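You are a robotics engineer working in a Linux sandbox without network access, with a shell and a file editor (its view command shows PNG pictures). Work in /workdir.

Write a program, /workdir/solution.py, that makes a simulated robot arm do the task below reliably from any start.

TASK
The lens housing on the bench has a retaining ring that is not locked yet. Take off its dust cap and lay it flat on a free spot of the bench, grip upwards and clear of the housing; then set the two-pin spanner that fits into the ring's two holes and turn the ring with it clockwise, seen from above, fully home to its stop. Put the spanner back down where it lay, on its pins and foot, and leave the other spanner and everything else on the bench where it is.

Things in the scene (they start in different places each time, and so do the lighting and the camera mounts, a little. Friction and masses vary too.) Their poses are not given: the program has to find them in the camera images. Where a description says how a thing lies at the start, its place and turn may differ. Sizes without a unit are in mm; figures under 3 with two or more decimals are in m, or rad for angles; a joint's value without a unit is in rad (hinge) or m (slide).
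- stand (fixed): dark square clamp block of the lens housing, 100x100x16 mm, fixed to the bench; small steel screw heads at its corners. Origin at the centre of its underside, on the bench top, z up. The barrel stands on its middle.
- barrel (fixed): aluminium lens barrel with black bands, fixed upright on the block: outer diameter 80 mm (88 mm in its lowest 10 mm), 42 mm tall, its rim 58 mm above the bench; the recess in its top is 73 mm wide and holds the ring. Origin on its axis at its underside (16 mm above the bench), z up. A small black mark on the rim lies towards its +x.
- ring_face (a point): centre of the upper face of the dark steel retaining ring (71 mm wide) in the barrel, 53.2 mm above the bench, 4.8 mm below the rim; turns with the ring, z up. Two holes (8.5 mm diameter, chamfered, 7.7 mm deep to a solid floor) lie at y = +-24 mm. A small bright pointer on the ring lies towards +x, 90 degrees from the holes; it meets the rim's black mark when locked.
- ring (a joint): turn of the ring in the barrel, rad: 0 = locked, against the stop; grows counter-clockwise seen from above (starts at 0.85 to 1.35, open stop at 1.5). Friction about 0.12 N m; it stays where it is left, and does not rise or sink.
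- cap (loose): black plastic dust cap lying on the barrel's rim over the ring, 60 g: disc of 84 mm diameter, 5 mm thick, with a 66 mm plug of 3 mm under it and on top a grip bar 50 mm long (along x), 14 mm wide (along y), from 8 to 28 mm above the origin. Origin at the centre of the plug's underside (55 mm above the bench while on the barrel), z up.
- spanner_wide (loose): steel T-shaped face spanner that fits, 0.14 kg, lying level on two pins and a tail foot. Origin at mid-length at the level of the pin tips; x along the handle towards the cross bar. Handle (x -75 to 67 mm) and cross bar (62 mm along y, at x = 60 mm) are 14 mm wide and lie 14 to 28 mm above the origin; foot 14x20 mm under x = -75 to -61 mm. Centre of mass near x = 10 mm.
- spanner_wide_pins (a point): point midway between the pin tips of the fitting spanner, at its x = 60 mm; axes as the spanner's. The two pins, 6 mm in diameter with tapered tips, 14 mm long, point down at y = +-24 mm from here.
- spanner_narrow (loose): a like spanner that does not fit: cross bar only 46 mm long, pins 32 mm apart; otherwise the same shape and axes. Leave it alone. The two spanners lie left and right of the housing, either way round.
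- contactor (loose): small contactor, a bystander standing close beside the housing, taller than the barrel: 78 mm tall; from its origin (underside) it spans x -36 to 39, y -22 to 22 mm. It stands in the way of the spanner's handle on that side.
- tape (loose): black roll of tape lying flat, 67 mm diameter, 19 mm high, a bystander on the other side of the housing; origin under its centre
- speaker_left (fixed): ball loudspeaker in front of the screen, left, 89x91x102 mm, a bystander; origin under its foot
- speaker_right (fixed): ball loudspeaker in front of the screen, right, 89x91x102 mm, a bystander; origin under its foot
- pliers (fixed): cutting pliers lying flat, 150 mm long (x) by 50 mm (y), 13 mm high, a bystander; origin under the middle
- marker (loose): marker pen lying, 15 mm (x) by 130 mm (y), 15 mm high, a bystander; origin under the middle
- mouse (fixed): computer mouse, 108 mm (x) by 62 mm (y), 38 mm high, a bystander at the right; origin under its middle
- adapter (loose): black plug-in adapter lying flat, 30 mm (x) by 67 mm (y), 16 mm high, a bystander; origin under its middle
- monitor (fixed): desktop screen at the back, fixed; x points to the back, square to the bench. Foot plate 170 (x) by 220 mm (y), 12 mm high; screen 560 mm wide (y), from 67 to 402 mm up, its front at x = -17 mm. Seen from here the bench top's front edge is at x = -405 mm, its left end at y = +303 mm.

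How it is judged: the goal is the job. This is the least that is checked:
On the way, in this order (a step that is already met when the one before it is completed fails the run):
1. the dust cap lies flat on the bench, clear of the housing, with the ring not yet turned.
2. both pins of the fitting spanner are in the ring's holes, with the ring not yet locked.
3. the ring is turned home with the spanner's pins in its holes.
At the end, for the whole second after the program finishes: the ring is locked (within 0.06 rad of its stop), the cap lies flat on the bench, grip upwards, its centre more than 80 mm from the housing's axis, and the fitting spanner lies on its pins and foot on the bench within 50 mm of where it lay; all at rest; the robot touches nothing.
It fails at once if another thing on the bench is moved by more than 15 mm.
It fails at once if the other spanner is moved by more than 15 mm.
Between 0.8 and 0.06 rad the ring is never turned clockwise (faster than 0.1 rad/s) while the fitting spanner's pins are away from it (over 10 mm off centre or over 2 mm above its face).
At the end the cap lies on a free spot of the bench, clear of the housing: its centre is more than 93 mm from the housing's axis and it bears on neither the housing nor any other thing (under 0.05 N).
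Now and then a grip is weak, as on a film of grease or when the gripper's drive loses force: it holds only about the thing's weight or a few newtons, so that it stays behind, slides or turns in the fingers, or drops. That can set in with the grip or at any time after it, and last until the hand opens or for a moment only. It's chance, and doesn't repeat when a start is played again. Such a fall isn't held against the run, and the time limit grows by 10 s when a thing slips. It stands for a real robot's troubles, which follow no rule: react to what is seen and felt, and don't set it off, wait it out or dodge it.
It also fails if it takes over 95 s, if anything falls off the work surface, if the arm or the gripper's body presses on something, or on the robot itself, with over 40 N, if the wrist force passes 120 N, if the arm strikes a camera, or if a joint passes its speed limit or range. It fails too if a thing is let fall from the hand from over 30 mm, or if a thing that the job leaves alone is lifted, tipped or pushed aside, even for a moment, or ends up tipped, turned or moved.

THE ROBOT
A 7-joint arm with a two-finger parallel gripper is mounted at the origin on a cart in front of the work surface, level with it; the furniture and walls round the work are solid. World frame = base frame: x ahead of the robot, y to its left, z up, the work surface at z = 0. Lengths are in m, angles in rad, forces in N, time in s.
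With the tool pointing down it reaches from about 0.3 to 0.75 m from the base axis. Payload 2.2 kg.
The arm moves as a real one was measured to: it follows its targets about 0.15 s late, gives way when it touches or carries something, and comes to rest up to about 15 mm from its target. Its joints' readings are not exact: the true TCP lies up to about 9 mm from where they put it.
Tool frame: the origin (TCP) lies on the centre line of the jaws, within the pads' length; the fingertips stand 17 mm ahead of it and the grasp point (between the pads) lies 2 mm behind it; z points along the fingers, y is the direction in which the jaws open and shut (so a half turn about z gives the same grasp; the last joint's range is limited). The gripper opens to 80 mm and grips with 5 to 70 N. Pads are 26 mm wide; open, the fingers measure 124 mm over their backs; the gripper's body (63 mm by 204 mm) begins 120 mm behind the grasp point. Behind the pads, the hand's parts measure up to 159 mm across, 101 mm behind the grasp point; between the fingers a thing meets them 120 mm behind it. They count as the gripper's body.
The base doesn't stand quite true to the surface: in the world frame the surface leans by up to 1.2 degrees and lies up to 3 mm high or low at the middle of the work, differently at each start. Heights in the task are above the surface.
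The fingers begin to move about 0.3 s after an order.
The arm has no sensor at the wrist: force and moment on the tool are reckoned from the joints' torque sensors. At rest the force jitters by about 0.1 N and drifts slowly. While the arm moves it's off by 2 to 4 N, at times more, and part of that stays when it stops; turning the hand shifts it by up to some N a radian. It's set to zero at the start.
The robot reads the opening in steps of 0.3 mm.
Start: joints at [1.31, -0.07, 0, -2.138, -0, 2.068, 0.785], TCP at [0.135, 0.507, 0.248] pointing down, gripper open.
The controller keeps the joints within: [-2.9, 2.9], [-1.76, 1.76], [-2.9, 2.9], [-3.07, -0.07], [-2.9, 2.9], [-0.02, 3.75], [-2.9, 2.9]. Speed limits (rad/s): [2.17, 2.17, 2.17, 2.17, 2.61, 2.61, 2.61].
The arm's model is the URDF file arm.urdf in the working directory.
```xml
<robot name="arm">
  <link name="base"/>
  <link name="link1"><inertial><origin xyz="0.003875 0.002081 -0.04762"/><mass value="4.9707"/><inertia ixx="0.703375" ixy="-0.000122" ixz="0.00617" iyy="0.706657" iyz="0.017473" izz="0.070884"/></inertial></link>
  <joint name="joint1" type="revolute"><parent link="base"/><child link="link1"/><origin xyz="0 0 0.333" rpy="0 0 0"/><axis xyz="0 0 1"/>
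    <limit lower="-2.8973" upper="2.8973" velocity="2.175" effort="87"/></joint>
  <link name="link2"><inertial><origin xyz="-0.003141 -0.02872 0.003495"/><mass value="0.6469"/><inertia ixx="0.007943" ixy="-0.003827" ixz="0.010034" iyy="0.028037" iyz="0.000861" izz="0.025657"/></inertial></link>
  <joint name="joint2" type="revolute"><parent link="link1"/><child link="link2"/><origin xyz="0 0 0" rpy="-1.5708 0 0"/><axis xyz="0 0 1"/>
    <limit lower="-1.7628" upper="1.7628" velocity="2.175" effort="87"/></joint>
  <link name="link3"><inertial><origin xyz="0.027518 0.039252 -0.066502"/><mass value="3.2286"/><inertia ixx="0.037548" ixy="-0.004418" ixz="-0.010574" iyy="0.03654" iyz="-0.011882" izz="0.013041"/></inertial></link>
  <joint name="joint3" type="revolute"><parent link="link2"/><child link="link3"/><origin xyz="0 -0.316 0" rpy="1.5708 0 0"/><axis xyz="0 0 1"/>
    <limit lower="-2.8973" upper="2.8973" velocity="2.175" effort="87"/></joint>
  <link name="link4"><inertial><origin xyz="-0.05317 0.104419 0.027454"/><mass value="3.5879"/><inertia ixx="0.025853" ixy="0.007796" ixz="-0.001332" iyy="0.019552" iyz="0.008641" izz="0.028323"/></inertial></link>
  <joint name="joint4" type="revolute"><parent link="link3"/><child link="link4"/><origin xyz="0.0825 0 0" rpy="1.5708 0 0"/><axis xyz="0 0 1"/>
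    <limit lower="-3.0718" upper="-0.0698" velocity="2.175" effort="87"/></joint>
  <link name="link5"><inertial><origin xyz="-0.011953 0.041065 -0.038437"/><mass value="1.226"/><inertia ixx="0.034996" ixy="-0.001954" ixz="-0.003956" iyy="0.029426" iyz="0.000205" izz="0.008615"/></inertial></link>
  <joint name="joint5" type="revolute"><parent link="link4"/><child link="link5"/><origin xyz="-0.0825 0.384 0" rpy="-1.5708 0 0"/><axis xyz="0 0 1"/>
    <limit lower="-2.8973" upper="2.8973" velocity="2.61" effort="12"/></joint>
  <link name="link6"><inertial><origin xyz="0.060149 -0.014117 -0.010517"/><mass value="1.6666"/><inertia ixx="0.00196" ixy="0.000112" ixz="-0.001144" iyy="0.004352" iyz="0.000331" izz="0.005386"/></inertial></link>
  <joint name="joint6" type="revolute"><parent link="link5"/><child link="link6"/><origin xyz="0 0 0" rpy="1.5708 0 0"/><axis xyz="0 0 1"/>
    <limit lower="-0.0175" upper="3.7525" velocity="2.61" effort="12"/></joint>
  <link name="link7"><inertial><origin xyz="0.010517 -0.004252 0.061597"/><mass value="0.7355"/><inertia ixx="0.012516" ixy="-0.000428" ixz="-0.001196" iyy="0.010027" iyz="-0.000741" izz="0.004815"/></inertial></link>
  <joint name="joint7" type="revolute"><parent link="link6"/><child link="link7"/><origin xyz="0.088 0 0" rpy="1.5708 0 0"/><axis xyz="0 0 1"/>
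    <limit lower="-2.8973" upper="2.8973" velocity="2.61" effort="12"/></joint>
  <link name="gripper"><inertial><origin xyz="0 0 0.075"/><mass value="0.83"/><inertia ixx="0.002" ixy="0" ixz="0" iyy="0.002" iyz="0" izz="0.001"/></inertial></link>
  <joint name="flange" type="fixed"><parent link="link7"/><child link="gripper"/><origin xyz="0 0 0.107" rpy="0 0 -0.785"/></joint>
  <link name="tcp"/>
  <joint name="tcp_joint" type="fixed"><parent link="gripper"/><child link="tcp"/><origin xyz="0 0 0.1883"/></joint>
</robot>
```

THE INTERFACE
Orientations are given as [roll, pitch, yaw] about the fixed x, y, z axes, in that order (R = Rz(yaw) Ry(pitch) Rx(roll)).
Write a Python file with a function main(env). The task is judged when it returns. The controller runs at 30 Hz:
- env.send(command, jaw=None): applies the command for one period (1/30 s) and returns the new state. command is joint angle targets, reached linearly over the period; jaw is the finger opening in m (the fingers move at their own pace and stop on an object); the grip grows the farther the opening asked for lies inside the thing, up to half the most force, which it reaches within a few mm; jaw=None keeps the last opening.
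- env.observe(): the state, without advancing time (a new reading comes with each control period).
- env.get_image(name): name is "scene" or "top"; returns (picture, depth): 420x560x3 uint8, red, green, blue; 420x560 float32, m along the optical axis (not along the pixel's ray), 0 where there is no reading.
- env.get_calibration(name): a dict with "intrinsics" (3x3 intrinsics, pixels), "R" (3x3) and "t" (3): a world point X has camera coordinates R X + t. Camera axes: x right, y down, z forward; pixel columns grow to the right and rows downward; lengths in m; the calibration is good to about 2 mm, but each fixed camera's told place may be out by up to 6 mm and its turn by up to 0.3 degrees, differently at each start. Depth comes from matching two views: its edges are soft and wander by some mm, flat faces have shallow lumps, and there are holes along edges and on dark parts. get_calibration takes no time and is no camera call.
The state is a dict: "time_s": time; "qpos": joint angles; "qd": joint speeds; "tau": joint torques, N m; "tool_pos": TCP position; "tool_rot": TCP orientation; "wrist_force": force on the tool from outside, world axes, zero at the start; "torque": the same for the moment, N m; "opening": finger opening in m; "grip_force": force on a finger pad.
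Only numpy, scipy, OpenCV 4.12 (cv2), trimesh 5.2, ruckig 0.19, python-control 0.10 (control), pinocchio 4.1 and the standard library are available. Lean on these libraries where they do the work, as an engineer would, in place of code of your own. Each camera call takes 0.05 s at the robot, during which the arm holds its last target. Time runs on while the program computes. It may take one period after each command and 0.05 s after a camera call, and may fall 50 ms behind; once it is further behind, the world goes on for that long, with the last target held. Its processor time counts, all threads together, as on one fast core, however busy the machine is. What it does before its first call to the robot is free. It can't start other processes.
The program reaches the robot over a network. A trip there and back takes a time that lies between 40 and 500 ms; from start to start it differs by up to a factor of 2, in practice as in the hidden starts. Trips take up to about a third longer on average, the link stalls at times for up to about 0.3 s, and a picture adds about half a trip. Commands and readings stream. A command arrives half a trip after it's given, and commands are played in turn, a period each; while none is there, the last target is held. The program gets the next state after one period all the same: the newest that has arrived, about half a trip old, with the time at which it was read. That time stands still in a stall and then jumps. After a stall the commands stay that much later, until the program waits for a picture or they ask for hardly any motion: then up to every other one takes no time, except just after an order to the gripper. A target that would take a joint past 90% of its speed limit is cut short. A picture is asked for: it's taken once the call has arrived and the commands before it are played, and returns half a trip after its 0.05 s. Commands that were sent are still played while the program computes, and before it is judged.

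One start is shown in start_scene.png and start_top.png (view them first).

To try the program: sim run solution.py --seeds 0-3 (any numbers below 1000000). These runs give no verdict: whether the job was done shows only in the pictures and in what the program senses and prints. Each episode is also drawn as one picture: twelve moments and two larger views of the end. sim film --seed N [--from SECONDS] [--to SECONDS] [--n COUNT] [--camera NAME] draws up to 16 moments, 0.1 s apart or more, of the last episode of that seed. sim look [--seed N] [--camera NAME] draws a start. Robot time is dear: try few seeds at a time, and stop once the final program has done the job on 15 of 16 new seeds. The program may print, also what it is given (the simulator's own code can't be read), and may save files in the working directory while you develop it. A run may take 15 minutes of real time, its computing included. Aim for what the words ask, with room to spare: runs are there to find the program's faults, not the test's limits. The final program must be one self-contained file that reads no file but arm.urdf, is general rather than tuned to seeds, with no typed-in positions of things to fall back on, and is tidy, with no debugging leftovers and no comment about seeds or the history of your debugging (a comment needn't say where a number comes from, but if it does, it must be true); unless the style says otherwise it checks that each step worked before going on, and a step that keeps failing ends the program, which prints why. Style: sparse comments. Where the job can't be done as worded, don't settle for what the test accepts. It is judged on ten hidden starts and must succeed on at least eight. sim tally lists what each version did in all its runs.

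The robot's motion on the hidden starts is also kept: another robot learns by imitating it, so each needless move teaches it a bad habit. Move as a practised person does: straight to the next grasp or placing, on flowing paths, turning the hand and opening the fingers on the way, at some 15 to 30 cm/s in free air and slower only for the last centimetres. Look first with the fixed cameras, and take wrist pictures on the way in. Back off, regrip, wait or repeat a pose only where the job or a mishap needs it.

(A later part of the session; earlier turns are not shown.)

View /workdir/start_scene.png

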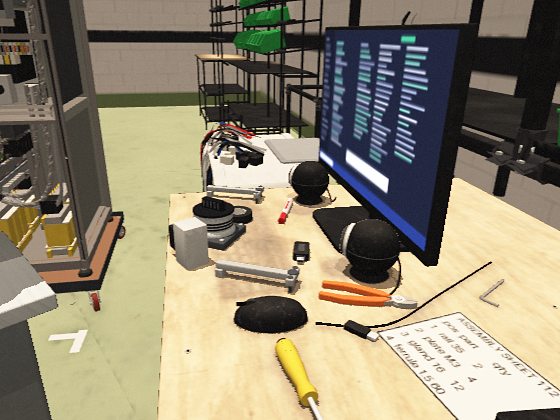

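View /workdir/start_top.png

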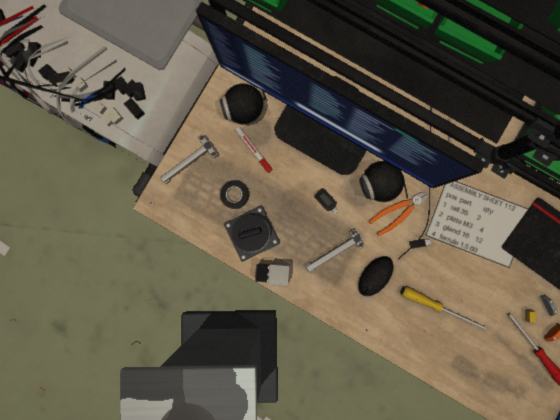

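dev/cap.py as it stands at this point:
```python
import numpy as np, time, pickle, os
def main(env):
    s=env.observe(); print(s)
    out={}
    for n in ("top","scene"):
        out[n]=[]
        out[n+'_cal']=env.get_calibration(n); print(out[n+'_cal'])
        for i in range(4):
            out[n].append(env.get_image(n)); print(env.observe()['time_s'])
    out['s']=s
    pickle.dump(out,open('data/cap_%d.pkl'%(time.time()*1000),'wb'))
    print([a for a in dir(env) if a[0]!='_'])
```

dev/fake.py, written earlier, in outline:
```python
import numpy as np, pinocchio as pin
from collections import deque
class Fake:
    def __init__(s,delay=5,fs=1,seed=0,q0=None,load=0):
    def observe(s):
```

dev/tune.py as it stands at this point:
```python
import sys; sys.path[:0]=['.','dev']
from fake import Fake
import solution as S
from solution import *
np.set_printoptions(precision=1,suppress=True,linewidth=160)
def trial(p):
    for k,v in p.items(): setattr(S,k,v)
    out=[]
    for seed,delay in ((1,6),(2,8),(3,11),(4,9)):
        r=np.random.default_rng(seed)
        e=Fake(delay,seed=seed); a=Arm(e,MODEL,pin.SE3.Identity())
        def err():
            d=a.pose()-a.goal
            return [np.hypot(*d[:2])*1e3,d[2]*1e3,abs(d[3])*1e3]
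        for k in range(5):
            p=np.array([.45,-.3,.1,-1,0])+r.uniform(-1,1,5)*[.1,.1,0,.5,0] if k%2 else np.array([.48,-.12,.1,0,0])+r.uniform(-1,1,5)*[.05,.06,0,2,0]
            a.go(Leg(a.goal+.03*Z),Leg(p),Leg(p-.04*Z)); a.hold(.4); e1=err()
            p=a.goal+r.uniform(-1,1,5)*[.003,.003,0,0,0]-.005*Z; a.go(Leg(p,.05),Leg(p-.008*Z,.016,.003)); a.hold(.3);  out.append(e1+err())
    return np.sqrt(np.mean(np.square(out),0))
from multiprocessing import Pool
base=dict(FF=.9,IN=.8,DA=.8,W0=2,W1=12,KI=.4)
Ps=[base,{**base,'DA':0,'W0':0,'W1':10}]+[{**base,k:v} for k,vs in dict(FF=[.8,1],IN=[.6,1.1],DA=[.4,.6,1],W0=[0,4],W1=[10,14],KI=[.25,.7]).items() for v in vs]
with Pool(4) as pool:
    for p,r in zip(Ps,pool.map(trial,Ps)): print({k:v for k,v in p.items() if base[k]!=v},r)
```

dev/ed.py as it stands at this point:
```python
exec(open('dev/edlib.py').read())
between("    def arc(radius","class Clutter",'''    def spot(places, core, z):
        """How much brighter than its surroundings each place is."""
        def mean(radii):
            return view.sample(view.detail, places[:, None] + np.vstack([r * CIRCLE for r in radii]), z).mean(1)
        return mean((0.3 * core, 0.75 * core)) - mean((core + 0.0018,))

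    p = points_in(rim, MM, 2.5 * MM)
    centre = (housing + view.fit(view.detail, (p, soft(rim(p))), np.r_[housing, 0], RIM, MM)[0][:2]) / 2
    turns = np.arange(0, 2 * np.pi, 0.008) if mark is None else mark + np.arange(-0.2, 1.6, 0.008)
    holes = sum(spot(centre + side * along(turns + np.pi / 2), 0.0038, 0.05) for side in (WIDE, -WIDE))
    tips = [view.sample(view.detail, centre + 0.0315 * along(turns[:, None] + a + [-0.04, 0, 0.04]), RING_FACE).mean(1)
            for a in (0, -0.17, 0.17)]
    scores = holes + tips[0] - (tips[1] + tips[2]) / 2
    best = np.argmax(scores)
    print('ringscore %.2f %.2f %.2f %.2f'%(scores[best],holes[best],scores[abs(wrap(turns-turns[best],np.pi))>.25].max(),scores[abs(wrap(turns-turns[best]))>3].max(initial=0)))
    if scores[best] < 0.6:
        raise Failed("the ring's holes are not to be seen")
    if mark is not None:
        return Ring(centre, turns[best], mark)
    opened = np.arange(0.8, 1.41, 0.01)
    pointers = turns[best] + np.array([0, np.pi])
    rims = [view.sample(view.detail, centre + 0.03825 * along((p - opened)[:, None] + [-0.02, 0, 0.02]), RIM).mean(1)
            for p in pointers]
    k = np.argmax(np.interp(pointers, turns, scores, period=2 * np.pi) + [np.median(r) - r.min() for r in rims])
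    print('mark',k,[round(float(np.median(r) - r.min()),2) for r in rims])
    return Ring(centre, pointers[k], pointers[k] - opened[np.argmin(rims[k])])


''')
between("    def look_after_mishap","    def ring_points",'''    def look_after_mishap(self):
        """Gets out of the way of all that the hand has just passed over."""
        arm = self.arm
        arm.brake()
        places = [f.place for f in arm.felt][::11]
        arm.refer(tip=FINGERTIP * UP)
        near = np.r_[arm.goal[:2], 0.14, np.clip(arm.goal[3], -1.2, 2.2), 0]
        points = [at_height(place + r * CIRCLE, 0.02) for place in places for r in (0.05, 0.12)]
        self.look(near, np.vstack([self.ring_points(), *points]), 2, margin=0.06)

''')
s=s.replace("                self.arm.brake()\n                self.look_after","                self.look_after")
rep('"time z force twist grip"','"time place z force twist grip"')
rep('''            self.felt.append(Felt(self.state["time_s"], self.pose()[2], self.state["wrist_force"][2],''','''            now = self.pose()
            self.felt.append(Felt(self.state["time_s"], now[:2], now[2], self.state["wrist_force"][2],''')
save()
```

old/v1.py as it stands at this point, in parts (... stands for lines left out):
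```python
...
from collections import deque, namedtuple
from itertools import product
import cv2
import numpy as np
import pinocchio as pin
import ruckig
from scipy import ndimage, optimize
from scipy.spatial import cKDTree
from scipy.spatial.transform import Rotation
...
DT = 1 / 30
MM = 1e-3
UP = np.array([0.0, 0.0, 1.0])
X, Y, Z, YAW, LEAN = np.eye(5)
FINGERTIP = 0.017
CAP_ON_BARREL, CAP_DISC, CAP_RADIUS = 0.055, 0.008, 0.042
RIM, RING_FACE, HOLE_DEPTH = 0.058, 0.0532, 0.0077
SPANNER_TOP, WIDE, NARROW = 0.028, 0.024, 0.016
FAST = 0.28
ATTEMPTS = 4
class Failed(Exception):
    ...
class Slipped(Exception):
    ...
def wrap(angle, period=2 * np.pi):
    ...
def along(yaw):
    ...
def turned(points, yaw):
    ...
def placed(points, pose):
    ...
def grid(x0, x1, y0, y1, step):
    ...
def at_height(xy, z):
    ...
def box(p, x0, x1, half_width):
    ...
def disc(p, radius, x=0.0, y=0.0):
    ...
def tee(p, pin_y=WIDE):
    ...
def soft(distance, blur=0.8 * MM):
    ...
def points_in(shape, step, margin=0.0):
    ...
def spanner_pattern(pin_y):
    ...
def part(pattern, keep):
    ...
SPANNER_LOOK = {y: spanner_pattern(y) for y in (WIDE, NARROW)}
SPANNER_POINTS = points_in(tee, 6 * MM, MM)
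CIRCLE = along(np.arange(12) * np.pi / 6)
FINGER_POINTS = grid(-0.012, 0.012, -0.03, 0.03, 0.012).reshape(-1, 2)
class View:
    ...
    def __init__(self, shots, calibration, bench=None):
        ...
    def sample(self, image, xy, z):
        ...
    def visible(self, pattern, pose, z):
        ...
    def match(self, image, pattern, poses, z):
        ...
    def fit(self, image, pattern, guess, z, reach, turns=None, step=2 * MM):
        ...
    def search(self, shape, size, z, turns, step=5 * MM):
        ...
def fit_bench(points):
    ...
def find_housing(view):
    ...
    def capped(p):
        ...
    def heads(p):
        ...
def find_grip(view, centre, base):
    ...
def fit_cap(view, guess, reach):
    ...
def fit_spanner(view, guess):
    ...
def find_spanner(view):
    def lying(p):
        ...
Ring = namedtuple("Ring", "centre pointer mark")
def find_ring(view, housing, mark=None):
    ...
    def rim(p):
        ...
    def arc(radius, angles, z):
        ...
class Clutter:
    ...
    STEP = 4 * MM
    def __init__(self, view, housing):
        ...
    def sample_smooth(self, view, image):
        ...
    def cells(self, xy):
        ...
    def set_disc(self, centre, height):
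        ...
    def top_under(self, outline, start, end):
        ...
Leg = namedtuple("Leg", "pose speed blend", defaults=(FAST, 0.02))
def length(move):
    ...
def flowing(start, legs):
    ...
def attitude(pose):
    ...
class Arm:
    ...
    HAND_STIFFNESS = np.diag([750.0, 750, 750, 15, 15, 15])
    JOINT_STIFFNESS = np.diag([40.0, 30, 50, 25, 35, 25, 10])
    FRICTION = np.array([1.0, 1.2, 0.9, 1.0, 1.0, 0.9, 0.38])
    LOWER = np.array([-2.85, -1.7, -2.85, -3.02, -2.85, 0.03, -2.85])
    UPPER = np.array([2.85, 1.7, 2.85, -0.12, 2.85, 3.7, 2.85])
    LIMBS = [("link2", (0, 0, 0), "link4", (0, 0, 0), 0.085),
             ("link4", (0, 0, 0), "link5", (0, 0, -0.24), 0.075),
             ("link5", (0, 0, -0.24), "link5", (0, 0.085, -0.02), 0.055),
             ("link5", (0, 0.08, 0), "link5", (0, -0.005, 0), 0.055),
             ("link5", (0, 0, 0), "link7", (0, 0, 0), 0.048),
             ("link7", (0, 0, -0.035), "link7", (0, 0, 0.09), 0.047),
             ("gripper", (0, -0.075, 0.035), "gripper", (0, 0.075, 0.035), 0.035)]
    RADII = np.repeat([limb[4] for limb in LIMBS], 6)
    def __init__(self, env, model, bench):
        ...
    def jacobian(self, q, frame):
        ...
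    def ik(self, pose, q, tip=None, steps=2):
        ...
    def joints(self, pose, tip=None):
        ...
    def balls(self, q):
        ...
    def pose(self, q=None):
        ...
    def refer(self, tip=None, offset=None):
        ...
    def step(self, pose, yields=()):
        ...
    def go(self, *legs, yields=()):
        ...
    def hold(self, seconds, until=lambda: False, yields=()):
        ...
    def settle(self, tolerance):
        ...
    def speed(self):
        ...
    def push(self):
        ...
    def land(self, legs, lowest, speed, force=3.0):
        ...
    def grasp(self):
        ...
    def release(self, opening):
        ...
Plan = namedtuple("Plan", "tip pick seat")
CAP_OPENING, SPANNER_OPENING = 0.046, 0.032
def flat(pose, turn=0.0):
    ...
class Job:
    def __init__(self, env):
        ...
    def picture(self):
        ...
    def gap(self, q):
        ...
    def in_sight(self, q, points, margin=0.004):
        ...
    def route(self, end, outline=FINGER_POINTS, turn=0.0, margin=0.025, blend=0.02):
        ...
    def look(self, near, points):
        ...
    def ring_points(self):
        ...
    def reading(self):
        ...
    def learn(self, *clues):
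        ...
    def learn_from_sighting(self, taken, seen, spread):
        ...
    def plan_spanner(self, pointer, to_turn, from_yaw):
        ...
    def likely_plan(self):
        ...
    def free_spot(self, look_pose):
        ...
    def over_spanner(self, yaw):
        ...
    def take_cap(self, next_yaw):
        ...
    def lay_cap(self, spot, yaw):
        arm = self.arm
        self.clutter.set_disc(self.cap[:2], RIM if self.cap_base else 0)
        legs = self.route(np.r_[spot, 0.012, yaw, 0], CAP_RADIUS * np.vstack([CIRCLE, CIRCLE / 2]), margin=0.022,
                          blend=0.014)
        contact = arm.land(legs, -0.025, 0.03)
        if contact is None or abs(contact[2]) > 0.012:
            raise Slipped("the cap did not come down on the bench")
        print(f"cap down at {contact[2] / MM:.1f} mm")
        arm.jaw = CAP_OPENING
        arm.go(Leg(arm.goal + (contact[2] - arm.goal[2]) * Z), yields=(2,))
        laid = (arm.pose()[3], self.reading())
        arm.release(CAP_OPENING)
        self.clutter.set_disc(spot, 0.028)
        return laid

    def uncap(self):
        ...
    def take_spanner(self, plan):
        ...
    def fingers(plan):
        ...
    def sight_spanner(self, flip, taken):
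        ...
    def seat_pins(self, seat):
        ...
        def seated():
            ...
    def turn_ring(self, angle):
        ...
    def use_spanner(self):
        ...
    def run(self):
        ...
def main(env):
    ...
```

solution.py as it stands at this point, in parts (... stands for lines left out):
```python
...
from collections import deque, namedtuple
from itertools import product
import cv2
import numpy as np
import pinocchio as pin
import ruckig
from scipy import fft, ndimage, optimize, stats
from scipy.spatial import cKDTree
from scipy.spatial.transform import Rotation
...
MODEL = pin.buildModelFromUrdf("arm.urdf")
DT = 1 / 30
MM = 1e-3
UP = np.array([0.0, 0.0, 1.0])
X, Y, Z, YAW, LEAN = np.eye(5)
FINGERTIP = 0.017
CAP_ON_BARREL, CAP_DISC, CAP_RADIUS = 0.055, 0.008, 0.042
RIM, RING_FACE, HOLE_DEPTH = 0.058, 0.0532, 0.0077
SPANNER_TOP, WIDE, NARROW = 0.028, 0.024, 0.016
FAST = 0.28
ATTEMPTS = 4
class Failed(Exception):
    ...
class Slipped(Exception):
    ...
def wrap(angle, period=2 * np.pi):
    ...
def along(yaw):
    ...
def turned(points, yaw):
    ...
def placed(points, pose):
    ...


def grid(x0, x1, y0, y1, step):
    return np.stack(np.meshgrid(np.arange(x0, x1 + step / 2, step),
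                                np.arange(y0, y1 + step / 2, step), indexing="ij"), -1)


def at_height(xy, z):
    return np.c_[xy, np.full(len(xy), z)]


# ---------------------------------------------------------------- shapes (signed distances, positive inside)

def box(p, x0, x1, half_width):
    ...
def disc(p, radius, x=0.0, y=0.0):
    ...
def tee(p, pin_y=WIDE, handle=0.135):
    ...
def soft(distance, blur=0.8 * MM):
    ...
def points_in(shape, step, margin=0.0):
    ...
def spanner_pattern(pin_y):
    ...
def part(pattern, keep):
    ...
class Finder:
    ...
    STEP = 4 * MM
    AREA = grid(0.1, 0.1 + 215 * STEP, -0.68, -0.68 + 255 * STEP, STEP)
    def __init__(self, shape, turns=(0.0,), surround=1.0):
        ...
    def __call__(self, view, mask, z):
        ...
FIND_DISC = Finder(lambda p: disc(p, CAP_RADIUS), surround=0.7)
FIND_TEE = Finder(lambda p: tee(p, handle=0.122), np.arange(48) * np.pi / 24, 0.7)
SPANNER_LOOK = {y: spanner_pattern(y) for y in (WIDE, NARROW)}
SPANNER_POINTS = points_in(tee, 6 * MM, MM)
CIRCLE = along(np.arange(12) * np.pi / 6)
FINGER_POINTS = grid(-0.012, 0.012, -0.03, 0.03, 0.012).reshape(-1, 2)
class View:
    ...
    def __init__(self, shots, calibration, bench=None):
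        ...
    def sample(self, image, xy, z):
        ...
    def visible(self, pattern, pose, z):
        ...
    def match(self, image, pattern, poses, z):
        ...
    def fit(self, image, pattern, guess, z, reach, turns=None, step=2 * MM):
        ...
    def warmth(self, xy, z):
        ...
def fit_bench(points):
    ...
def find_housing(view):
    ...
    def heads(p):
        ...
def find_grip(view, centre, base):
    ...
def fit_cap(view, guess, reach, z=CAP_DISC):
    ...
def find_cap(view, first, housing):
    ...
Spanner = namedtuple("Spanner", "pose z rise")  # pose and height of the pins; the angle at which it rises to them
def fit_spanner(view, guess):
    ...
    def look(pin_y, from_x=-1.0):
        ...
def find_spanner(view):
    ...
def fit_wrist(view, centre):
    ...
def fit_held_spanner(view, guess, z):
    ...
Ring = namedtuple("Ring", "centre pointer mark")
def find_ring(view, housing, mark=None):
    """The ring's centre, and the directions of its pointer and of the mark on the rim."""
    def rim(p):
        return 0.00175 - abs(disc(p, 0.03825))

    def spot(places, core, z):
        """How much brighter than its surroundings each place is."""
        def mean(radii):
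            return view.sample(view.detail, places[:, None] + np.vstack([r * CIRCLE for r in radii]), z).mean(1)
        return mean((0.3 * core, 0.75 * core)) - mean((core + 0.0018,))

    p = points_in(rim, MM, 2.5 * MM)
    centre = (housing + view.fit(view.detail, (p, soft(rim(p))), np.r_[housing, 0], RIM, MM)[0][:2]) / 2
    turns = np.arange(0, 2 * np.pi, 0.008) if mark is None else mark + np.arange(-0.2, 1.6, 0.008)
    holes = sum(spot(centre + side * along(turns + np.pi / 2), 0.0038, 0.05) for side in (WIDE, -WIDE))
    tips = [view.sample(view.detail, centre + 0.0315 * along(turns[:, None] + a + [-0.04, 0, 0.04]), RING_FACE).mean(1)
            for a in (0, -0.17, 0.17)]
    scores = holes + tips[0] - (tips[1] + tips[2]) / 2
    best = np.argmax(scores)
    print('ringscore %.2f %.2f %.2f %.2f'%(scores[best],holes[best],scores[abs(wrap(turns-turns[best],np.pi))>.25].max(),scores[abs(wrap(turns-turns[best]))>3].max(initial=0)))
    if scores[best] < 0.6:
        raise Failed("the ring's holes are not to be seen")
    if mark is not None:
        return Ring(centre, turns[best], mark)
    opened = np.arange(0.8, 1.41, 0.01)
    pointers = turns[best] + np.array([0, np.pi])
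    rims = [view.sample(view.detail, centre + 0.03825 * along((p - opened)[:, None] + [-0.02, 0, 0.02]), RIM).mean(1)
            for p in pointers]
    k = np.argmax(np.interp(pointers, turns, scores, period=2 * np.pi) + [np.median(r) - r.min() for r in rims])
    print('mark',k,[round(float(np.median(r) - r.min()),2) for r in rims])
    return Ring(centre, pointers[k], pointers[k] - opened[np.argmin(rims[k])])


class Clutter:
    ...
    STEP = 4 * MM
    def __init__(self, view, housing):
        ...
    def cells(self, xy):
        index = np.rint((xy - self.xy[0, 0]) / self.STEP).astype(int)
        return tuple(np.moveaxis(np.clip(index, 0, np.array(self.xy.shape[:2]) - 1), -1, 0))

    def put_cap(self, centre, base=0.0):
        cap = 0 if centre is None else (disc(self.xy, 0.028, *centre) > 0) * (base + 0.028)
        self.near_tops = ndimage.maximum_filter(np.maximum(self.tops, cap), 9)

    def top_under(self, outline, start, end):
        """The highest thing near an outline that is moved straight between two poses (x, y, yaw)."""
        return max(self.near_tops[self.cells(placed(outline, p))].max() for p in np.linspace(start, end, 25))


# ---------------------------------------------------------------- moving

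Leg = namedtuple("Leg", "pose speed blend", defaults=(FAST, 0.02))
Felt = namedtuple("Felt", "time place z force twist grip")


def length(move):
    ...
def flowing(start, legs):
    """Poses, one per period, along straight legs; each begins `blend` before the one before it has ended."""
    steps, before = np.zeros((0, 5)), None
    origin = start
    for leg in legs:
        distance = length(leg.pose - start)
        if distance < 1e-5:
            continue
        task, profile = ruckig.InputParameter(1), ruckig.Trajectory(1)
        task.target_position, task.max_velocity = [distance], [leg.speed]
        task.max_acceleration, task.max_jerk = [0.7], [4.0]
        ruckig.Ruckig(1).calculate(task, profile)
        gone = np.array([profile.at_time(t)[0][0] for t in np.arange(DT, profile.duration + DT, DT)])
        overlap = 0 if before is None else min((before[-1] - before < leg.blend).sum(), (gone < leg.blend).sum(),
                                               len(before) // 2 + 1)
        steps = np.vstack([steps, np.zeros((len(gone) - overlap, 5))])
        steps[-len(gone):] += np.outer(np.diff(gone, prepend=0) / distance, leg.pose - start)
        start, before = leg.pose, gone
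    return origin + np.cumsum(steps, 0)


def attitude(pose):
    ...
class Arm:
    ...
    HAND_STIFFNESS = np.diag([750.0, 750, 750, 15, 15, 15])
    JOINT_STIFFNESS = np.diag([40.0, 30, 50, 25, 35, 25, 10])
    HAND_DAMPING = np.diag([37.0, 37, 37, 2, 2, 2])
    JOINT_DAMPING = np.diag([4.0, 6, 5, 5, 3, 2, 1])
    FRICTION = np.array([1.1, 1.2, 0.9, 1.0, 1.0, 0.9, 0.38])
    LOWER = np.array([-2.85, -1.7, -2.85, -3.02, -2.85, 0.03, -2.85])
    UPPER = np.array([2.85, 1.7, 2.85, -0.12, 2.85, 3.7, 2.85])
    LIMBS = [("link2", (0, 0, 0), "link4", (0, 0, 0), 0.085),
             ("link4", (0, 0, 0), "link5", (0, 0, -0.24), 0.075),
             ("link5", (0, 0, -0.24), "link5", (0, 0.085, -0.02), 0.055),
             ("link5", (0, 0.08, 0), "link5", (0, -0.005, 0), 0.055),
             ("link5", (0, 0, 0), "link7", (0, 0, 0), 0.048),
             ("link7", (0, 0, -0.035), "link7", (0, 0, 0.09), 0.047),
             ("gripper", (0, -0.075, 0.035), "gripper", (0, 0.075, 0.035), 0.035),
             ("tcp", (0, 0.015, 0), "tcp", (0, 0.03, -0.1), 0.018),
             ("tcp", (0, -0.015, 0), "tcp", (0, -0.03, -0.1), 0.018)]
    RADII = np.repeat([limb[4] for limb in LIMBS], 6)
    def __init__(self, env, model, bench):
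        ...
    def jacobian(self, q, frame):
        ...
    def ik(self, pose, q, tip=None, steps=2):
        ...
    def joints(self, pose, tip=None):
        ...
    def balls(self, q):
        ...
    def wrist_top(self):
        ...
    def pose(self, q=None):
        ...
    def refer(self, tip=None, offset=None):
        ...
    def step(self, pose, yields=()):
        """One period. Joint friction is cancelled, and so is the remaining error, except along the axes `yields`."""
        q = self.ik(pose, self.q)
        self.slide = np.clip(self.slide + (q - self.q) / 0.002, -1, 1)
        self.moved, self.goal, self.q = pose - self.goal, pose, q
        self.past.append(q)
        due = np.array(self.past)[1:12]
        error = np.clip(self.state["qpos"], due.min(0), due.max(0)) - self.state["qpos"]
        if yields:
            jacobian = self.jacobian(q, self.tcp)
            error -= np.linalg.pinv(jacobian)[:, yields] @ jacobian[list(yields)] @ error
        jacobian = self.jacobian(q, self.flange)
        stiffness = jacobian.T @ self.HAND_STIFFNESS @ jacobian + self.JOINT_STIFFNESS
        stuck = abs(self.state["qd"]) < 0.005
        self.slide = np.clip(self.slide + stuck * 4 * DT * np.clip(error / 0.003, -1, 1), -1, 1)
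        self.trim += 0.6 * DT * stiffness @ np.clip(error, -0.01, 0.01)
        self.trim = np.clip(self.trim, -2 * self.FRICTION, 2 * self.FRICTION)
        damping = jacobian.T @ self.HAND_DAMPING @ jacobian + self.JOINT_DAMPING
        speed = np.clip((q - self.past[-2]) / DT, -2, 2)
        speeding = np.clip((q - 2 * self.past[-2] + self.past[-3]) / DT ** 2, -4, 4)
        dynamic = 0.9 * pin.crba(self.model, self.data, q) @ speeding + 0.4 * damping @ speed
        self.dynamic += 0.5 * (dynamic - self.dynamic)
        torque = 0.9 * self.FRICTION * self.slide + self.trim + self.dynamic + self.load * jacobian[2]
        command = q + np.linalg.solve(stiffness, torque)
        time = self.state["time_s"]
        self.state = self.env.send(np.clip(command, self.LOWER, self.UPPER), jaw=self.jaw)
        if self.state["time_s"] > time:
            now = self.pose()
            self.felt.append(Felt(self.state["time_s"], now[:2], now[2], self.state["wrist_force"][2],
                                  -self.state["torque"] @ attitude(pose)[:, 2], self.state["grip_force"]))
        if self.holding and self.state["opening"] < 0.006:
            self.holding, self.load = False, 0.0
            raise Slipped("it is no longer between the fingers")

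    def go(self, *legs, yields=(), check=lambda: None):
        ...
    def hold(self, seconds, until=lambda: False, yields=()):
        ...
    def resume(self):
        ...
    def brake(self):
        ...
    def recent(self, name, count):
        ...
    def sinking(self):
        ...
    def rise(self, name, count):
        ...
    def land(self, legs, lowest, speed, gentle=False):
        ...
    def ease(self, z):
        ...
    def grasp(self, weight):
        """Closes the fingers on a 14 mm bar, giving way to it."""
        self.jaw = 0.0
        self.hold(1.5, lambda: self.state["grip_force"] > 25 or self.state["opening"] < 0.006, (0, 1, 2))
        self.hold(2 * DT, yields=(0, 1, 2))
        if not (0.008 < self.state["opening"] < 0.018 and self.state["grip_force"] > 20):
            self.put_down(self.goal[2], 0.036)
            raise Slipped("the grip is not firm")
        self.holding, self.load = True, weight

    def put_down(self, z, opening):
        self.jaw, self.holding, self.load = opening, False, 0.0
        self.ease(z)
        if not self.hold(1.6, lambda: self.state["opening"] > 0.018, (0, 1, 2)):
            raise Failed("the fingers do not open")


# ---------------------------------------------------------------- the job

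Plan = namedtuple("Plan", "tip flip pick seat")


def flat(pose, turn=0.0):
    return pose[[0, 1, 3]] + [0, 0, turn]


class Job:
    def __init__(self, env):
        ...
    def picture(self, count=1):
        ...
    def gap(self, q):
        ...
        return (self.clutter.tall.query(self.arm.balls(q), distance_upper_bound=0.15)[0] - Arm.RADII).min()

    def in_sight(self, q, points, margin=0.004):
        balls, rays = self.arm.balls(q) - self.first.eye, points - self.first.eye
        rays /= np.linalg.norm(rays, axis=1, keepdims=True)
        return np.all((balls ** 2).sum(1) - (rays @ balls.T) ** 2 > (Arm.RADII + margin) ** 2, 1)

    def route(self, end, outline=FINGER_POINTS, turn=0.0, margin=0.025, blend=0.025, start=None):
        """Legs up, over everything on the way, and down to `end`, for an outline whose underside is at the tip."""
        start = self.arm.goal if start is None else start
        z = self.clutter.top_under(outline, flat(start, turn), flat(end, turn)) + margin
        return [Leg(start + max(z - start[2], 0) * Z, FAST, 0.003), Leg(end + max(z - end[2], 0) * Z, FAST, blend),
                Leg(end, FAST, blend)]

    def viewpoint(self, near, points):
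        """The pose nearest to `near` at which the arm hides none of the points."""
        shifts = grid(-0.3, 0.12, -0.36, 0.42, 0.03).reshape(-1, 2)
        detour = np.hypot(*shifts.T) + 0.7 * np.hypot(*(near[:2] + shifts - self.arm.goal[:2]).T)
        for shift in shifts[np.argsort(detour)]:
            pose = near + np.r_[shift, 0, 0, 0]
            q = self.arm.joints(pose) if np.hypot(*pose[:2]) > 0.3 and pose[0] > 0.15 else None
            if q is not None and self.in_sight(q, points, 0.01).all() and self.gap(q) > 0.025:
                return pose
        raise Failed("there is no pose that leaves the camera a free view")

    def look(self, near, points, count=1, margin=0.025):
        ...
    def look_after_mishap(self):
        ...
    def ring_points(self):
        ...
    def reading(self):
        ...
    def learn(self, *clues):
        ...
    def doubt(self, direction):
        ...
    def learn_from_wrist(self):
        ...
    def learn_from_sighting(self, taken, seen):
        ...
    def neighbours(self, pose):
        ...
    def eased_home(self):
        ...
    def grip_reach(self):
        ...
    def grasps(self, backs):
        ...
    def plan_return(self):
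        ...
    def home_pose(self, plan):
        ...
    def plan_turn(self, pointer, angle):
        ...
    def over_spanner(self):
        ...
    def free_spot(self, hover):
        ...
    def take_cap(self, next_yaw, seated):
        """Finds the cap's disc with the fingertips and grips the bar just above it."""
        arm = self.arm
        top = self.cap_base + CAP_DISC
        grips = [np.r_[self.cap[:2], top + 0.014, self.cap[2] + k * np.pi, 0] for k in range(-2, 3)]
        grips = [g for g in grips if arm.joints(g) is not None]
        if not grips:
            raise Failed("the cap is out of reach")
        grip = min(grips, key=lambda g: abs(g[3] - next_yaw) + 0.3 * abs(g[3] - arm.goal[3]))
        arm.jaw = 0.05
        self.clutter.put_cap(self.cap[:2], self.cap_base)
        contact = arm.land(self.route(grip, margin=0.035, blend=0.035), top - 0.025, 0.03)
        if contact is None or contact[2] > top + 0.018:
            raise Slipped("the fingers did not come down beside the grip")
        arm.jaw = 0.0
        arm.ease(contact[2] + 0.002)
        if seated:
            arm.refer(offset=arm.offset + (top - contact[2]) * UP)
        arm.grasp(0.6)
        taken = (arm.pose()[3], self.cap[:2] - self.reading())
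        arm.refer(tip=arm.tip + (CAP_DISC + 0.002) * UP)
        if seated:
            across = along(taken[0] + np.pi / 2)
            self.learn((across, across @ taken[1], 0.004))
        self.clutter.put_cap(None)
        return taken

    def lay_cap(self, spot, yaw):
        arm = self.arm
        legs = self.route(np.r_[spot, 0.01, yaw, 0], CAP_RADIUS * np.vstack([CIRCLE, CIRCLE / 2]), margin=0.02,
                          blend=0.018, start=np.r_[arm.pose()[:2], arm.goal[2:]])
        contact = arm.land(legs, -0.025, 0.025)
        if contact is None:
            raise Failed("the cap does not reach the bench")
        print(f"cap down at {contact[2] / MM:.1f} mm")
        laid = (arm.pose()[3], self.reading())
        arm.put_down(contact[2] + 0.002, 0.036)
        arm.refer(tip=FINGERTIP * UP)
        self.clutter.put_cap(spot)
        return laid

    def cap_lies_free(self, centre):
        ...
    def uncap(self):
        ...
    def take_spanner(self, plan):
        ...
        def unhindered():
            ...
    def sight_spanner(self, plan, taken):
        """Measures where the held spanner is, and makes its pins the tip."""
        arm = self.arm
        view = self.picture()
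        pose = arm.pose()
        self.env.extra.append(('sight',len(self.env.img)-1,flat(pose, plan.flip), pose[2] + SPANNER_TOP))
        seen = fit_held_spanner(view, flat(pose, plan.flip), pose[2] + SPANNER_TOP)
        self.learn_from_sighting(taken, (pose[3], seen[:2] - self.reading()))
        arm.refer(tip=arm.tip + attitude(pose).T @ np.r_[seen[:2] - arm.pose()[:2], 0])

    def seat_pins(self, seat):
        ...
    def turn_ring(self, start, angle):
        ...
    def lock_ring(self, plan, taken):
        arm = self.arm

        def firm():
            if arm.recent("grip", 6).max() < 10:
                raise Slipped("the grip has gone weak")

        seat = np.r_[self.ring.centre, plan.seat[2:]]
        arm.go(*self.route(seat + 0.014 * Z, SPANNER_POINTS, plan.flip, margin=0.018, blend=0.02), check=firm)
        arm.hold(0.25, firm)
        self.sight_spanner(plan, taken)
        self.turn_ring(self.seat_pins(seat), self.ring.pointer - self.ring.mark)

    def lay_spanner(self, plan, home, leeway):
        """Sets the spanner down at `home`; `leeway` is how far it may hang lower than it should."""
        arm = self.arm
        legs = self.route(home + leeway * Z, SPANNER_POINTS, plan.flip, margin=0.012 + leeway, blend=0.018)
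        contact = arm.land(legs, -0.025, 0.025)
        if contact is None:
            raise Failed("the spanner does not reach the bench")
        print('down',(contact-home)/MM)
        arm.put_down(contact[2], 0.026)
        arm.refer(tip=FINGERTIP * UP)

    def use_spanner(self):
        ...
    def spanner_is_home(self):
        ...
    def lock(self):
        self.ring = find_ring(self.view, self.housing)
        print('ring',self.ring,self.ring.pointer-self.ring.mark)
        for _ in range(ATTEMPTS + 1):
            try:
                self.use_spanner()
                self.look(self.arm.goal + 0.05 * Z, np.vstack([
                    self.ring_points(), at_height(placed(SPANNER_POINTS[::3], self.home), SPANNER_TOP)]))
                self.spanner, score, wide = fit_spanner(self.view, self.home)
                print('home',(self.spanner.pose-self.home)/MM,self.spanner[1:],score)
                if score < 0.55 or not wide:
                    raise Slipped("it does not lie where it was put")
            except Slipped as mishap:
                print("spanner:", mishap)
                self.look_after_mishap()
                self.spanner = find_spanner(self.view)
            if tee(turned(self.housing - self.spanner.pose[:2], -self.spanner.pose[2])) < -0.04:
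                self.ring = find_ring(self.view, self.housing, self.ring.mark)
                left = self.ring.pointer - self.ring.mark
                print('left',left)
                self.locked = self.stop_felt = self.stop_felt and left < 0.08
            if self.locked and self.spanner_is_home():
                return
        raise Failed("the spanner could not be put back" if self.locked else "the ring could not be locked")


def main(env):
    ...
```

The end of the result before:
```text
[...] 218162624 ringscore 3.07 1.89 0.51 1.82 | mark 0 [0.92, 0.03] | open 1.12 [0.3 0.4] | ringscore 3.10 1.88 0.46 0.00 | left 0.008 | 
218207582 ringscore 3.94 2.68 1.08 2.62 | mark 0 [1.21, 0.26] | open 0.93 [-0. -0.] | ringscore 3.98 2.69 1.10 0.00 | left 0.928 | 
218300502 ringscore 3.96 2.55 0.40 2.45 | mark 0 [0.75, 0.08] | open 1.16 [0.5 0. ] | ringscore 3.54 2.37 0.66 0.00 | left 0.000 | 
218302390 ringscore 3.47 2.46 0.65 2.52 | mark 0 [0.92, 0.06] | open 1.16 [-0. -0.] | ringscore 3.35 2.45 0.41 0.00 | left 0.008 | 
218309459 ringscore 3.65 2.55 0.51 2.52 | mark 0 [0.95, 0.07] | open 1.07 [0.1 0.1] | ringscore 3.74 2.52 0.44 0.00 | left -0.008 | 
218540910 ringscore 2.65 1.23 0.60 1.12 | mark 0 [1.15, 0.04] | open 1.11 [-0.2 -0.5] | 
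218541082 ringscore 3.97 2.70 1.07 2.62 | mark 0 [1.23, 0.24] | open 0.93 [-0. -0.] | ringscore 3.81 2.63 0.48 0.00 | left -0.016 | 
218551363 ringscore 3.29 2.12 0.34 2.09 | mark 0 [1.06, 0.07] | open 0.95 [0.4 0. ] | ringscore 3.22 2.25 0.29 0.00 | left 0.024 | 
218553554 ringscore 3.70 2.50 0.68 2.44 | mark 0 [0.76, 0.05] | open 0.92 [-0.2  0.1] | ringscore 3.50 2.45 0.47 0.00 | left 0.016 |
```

```bash
cd /workdir; cat > dev/t13.py <<'E'
import numpy as np,pickle,glob
np.set_printoptions(precision=1,suppress=True,linewidth=150)
lim=np.array([2.17]*4+[2.61]*3)
for f in sorted(glob.glob('old/run_2177*')+glob.glob('old/run_218*')):
    L=pickle.load(open(f,'rb'))['log']; g=lambda n:np.array([l[2][n] for l in L]); s=abs(g('qd'))/lim; i,j=np.unravel_index(s.argmax(),s.shape)
    ch=np.flatnonzero(np.diff((g('grip_force')>20).astype(int))); p=g('tool_pos')*1e3; out=[]
    if len(ch)==4:
        a=ch[2]+3; k=a+np.argmax(p[a:,2]>p[a,2]+20); out.append(np.linalg.norm(p[a:k,:2]-p[a,:2],axis=1).max())
        a=ch[3]; k=a-np.argmax(p[:a,2][::-1]>p[a,2]+20); out.append(np.linalg.norm(p[k:a,:2]-p[ch[2]+3,:2],axis=1).max())
    print(f[-13:],'%.2f j%d t=%.1f'%(s.max(),j+1,g('time_s')[i]),np.array(out),(s[i-8:i+8:2,j]*100), np.round(g('time_s')[ch],1))
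E
python dev/t13.py
cat > dev/cap.py <<'E'
import time, pickle
def main(env):
    o=dict(top=[env.get_image('top') for i in range(2)],top_cal=env.get_calibration('top'))
    n='data/cap_%d.pkl'%(time.time()*1000); pickle.dump(o,open(n,'wb')); print(n)
E
sim run dev/cap.py --seeds 100-129 | grep "^seed\|data/" | paste - - | awk '{print $2,$NF}' > dev/capmap; wc -l dev/capmap
```

```text
217740141.pkl 0.49 j7 t=9.2 [1.3 5.7] [47.7 48.  48.2 48.4 48.5 47.6 44.3 42.5] [ 7.4 11.3 15.5 27.2]
217740616.pkl 0.49 j7 t=3.9 [1.7 2.5] [47.1 47.9 48.3 48.6 48.7 48.6 48.4 47.8] [ 6.9 10.1 14.7 26.6]
217743118.pkl 0.83 j7 t=18.3 [1.6 3.9] [82.3 82.7 82.8 83.  83.2 73.8 59.4 45.2] [ 7.2 10.7 16.  28.3]
217797605.pkl 0.53 j7 t=18.2 [3.8 3.5] [42.8 48.  51.3 52.8 53.  52.9 52.6 51.9] [ 7.9 11.5 16.5 29.1]
217797994.pkl 0.44 j7 t=26.1 [1.5 5.1] [40.1 41.  42.  43.5 44.1 42.7 38.4 32.1] [ 7.3 11.  15.4 27.9]
218162624.pkl 0.83 j7 t=18.3 [1.5 3.9] [82.1 82.5 82.7 83.  83.1 80.1 66.6 52.2] [ 6.9 10.4 16.  29. ]
218207582.pkl 0.52 j7 t=38.1 [] [49.8 50.6 51.2 51.8 52.2 50.5 46.5 38.6] [ 6.6 10.  15.  24.2 28.7 40.7]
218300502.pkl 0.83 j7 t=15.5 [2.6 5.3] [66.8 74.4 81.1 82.6 83.4 83.  82.5 82.4] [ 6.5  9.8 13.6 26. ]
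218302390.pkl 0.83 j7 t=17.4 [2.1 5.3] [77.4 81.3 82.9 83.1 83.1 83.  83.  82.8] [ 7.  11.  15.4 29.1]
218309459.pkl 0.58 j7 t=8.1 [3.6 1.9] [54.9 57.2 57.9 58.  58.1 57.9 57.8 57.9] [ 6.4 10.5 15.6 32.8]
218540910.pkl 0.59 j7 t=15.5 [ 14.1 118.6] [53.3 56.6 58.6 58.8 58.8 58.8 58.8 58.6] [ 6.1  7.2 14.  17.6]
218541082.pkl 0.53 j7 t=24.3 [5.2 3.6] [51.8 52.7 53.  53.2 53.3 53.2 53.1 53.1] [ 5.8  9.2 13.7 27.8]
218551363.pkl 0.37 j7 t=29.9 [] [31.  34.3 35.8 36.8 37.2 35.7 32.3 27.2] [ 6.2  9.4 13.9 15.1 20.6 31.8]
218553554.pkl 0.62 j7 t=29.9 [] [34.6 35.8 35.8 60.4 62.2 49.4 50.9 52.5] [ 6.  10.  14.4 22.8 28.4 32.8]
30 dev/capmap
```

```bash
cd /workdir; cat > dev/t14.py <<'E'
import sys; sys.path[:0]=['.','dev']
from solution import *
from fake import Fake
import pickle,glob
np.set_printoptions(precision=1,suppress=True,linewidth=170)
for f in sorted(glob.glob('old/run_2177*')+glob.glob('old/run_218[135]*')):
    o=pickle.load(open(f,'rb')); L=o['log']; g=lambda n:np.array([l[2][n] for l in L]); E=[e for e in o['extra'] if e[0]=='goal']
    ch=np.flatnonzero(np.diff((g('grip_force')>20).astype(int)))
    if len(ch)!=4: continue
    v=View([i[2:] for i in o['img'][:2]],o['cal']['top']); a=Arm(Fake(),MODEL,v.bench); q=g('qpos'); p=g('tool_pos')
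    for b in (ch[1],ch[3]):
        k=b-np.argmax(p[:b,2][::-1]>p[b,2]+.006); G,M=E[k][1:]; d=M-G; d[2]=0
        a.refer(tip=FINGERTIP*UP); P=a.pose(q[k]); 
        qd=a.ik(P-d,q[k],steps=6)
        print(f[-9:-4],'travel',(p[k]-p[k-70])[:2]*1e3,'err',d[:2]*1e3,'dq',(q[k]-qd)*1e3,'moved',np.round(q[k]-q[k-70],1))
E
python dev/t14.py
```

```text
40141 travel [  60.6 -106.8] err [-2.3  3.2] dq [ 1.2 -5.4  1.3 -7.8  2.5 -2.6 -0.8] moved [-0.1  0.3  0.   0.4  0.  -0.   1.2]
40141 travel [ -60.6 -252.2] err [-2.   4.6] dq [ -1.3  -8.    4.4 -11.3   5.1  -0.9  -4.1] moved [-0.5  0.2  0.   0.2  0.1  0.1 -0.6]
40616 travel [134.5 -48.9] err [-1.3  1.6] dq [-0.  -4.6  1.2 -8.1  1.6  3.9 -2.9] moved [ 0.   0.4  0.   0.5  0.  -0.1  0.3]
40616 travel [ 85.8 109.2] err [-2.1 -0.4] dq [ 0.2 -3.5 -1.3 -5.1  2.6 -0.7  1. ] moved [ 0.2  0.2 -0.   0.3  0.  -0.  -0.8]
43118 travel [110.3 -80.7] err [-3.7  2.1] dq [ 1.3 -5.8 -0.2 -7.9 -1.1 -5.4  2.6] moved [-0.1  0.4 -0.   0.5 -0.  -0.1 -0.7]
43118 travel [156.4 138.5] err [-2.3 -2.4] dq [-1.7 -5.4 -2.6 -9.   2.3  3.6 -4.7] moved [ 0.3  0.4 -0.   0.5 -0.1 -0.1  0.6]
97605 travel [-63.1 110. ] err [-2.2  1.2] dq [ 3.3 -5.4 -2.1 -8.3  2.5  3.   4.5] moved [ 0.2 -0.1  0.  -0.4  0.   0.2  0.4]
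97605 travel [-115.  -169.9] err [-2.3  2. ] dq [-0.9 -6.1  0.3 -9.2  4.8  1.8 -5.4] moved [-0.4  0.1  0.  -0.   0.   0.1 -0.2]
97994 travel [ 66.  207.4] err [-2.3  1.3] dq [ 3.2 -4.6 -1.3 -7.1  1.2  0.8  2.1] moved [ 0.4  0.1 -0.   0.  -0.   0.1 -0.7]
97994 travel [-73.9 180.4] err [-4.  -0.3] dq [-0.3 -6.1 -0.5 -6.6 10.6 -5.6 -7.4] moved [ 0.3 -0.3  0.  -0.8 -0.4  0.7 -1.5]
62624 travel [110.9 -81.3] err [-3.1  2.2] dq [ 1.5 -5.7 -0.1 -8.3 -0.1 -2.8  3.6] moved [-0.1  0.4 -0.   0.5 -0.  -0.1 -0.7]
62624 travel [159.2 142.7] err [-2.6 -2.3] dq [-0.2 -5.6 -3.7 -9.2  3.2  3.  -5.1] moved [ 0.3  0.4 -0.   0.5 -0.1 -0.1  0.7]
00502 travel [-53.7 112.2] err [-2.9  2.2] dq [ 3.1 -4.9 -0.2 -5.7  0.8 -4.4  4.4] moved [ 0.2 -0.1 -0.  -0.3  0.   0.2  0.3]
00502 travel [ 49.5 140.2] err [-3.8 -2.7] dq [-4.3 -6.3 -1.4 -8.7  5.4 -1.4 -7.2] moved [ 0.3  0.1 -0.   0.1 -0.   0.   0.4]
02390 travel [ 32.1 136.3] err [-2.2  1.9] dq [ 3.7 -4.3 -1.8 -6.2  9.8 -0.4  3.8] moved [ 0.3  0.1  0.  -0.   0.   0.1  1. ]
02390 travel [142.9 177. ] err [-2.9 -3.7] dq [-3.7 -5.3 -2.7 -8.   1.4  0.4 -4.1] moved [ 0.4  0.3  0.   0.4 -0.2 -0.1  0.9]
09459 travel [  66.7 -101.9] err [-1.9  0.5] dq [-3.1 -1.8  1.8 -1.7  2.4 -5.1 -8.9] moved [-0.1  0.3  0.   0.4  0.  -0.  -1.7]
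09459 travel [-14.5 122.9] err [-0.2 -0.3] dq [ 1.6 -1.9 -1.8 -3.6  1.1  4.  -6.1] moved [ 0.2  0.2 -0.   0.1  0.1 -0.1 -2.1]
40910 travel [ 239.8 -463.3] err [-0.8  4.6] dq [ 1.3 -2.5  6.1 -2.2  4.6 -4.7  0.9] moved [-1.3  0.4  0.   0.1  0.   0.3 -0.8]
40910 travel [ 63.8 -96. ] err [-0.5  2.2] dq [ 0.7 -3.8  1.7 -7.1  2.   4.8  2.6] moved [-0.1  0.3  0.   0.3  0.  -0.  -1.4]
41082 travel [123.5 -54. ] err [-1.4  1.4] dq [ 1.  -3.3  0.6 -5.1 -1.3  0.   1.9] moved [-0.   0.4 -0.   0.5 -0.  -0.1 -0.7]
41082 travel [ 12.2 122.8] err [0.6 3.9] dq [  7.7   5.2  -2.9   9.7   5.8 -10.4 -17.5] moved [ 0.2  0.2 -0.   0.2  0.1 -0.2 -2.1]
```

```bash
cd /workdir; cp solution.py old/v3.py; cat > dev/ed.py <<'E'
exec(open('dev/edlib.py').read())
between("        due = np.array(self.past)","        jacobian = self.jacobian(q, self.flange)","""        jacobian = self.jacobian(q, self.tcp)
        due = np.array(self.past)[:13] - self.state["qpos"]  # the reading may lag by any of these
        due = np.linspace(due[:-1], due[1:], 9).reshape(-1, 7)
        error = due[np.argmin(np.linalg.norm(due @ jacobian.T * [1, 1, 1, 0.1, 0.1, 0.1], axis=1))]
        error = error / (1 + (length(self.moved) / DT / V0) ** 2)
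        if yields:
            error -= np.linalg.pinv(jacobian)[:, yields] @ jacobian[list(yields)] @ error
""")
rep("0.6 * DT * stiffness","KI * DT * stiffness")
rep("        distance = length(leg.pose - start)\n","""        swing = np.arctan2(leg.pose[1], leg.pose[0]) - np.arctan2(start[1], start[0])
        distance = max(length(leg.pose - start), 0.19 * abs(leg.pose[3] - start[3] - swing))
""")
rep("len(before) // 2 + 1)","round(0.7 * len(before)))")
between("    def route(self","    def viewpoint",'''    def route(self, end, outline=FINGER_POINTS, turn=0.0, margin=0.025, start=None):
        """Legs up, over everything on the way, and down to `end`, for an outline whose underside is at the tip;
        the corners are rounded as widely as the things below allow."""
        start = self.arm.goal if start is None else start
        z = self.clutter.tops_under(outline, np.linspace(start, end, 25), turn).max() + margin

        def legs(leave, arrive):
            return [Leg(start + max(z - start[2], 0) * Z, FAST, 0.003), Leg(end + max(z - end[2], 0) * Z, FAST, leave),
                    Leg(end, FAST, arrive)]

        def clear(legs):
            path = flowing(start, legs)[::2]
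            path = path[[min(length((p - start) * (1 - Z)), length((p - end) * (1 - Z))) > 0.002 for p in path]]
            return np.all(path[:, 2] > self.clutter.tops_under(outline, path, turn) + 0.45 * margin)

        blends = (0.09, 0.06, 0.04, 0.025)
        leave = next((b for b in blends if clear(legs(b, 0.012))), 0.012)
        return legs(leave, next((b for b in blends if clear(legs(leave, b))), 0.012))

''')
between("    def top_under","# ---------------------------------------------------------------- moving",'''    def tops_under(self, outline, poses, turn):
        """For each hand pose, the highest thing near an outline carried at `turn` to the hand."""
        return np.array([self.near_tops[self.cells(placed(outline, planar(p, turn)))].max() for p in poses])


''')
between("def flat(pose","class Job","\n"); s=s.replace("flat(pose,","planar(pose,")
rep("def at_height",'def planar(pose, turn):\n    return pose[[0, 1, 3]] + [0, 0, turn]\n\n\ndef at_height')
rep("margin=0.035, blend=0.035","margin=0.035"); rep("margin=0.02,\n                          blend=0.018, start","margin=0.022,\n                          start")
rep("margin=0.018, blend=0.02","margin=0.022"); rep("margin=0.012 + leeway, blend=0.018","margin=0.014 + leeway")
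rep("scores[best] < 0.6","scores[best] < 1.0"); rep("left < 0.08","left < 0.05")
between("        self.jaw = 0.0\n        self.hold(1.5","    def put_down",'''        for _ in range(2):
            self.jaw = 0.0
            self.hold(1.2, lambda: self.state["grip_force"] > 25 or self.state["opening"] < 0.006, (0, 1, 2))
            self.hold(2 * DT, yields=(0, 1, 2))
            on_bar = 0.008 < self.state["opening"] < 0.018
            if on_bar and self.state["grip_force"] > 15:
                self.holding, self.load = True, weight
                return
            self.put_down(self.goal[2], 0.028)
            if not on_bar:
                break
        raise Slipped("the grip is not firm")

''')
save()
E
python dev/ed.py
cat > dev/tune.py <<'E'
import sys; sys.path[:0]=['.','dev','old']
from fake import Fake
import solution, v3
from solution import *
np.set_printoptions(precision=1,suppress=True,linewidth=160)
def trial(p):
    S=v3 if not p else solution
    for k,v in p.items(): setattr(S,k,v)
    out=[]
    for seed,delay in ((1,7),(2,9),(3,13),(4,10)):
        r=np.random.default_rng(seed)
        e=Fake(delay,seed=seed); e.f[:2]*=1.3; a=S.Arm(e,MODEL,pin.SE3.Identity())
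        def err():
            d=a.pose()-a.goal
            return [np.hypot(*d[:2])*1e3,abs(d[3])*1e3]
        for k in range(6):
            p=np.array([.45,-.3,.1,-1,0])+r.uniform(-1,1,5)*[.1,.1,0,.5,0] if k%2 else np.array([.48,-.12,.1,0,0])+r.uniform(-1,1,5)*[.05,.06,0,2,0]
            a.go(Leg(a.goal+(.1-a.goal[2])*Z),Leg(p),Leg(p-.07*Z)); a.go(Leg(p-.082*Z,.025),yields=(2,)); e1=err(); a.go(Leg(p-.094*Z,.025),yields=(2,)); e2=err()
            a.hold(.5); out.append(e1+e2+err()+[(a.pose()-a.goal)[2]*1e3])
    return np.sqrt(np.mean(np.square(out),0))
from multiprocessing import Pool
Ps=[{}]+[dict(KI=k,V0=v) for k in(.6,.9,1.3) for v in (.05,.15,1)]
with Pool(4) as pool:
    for p,r in zip(Ps,pool.map(trial,Ps)): print(p,r)
E
OMP_NUM_THREADS=1 python dev/tune.py
```

```text
Traceback (most recent call last):
  File "/workdir/dev/tune.py", line 3, in <module>
    import solution, v3
  File "/workdir/dev/v3.py", line 9, in <module>
    cv2.imwrite('dev/T.png',np.vstack(T));cv2.imwrite('dev/Z.png',np.clip(np.hstack(S)*1.4,0,255).astype('u1'))
                            ~~~~~~~~~^^^
ValueError: need at least one array to concatenate
```

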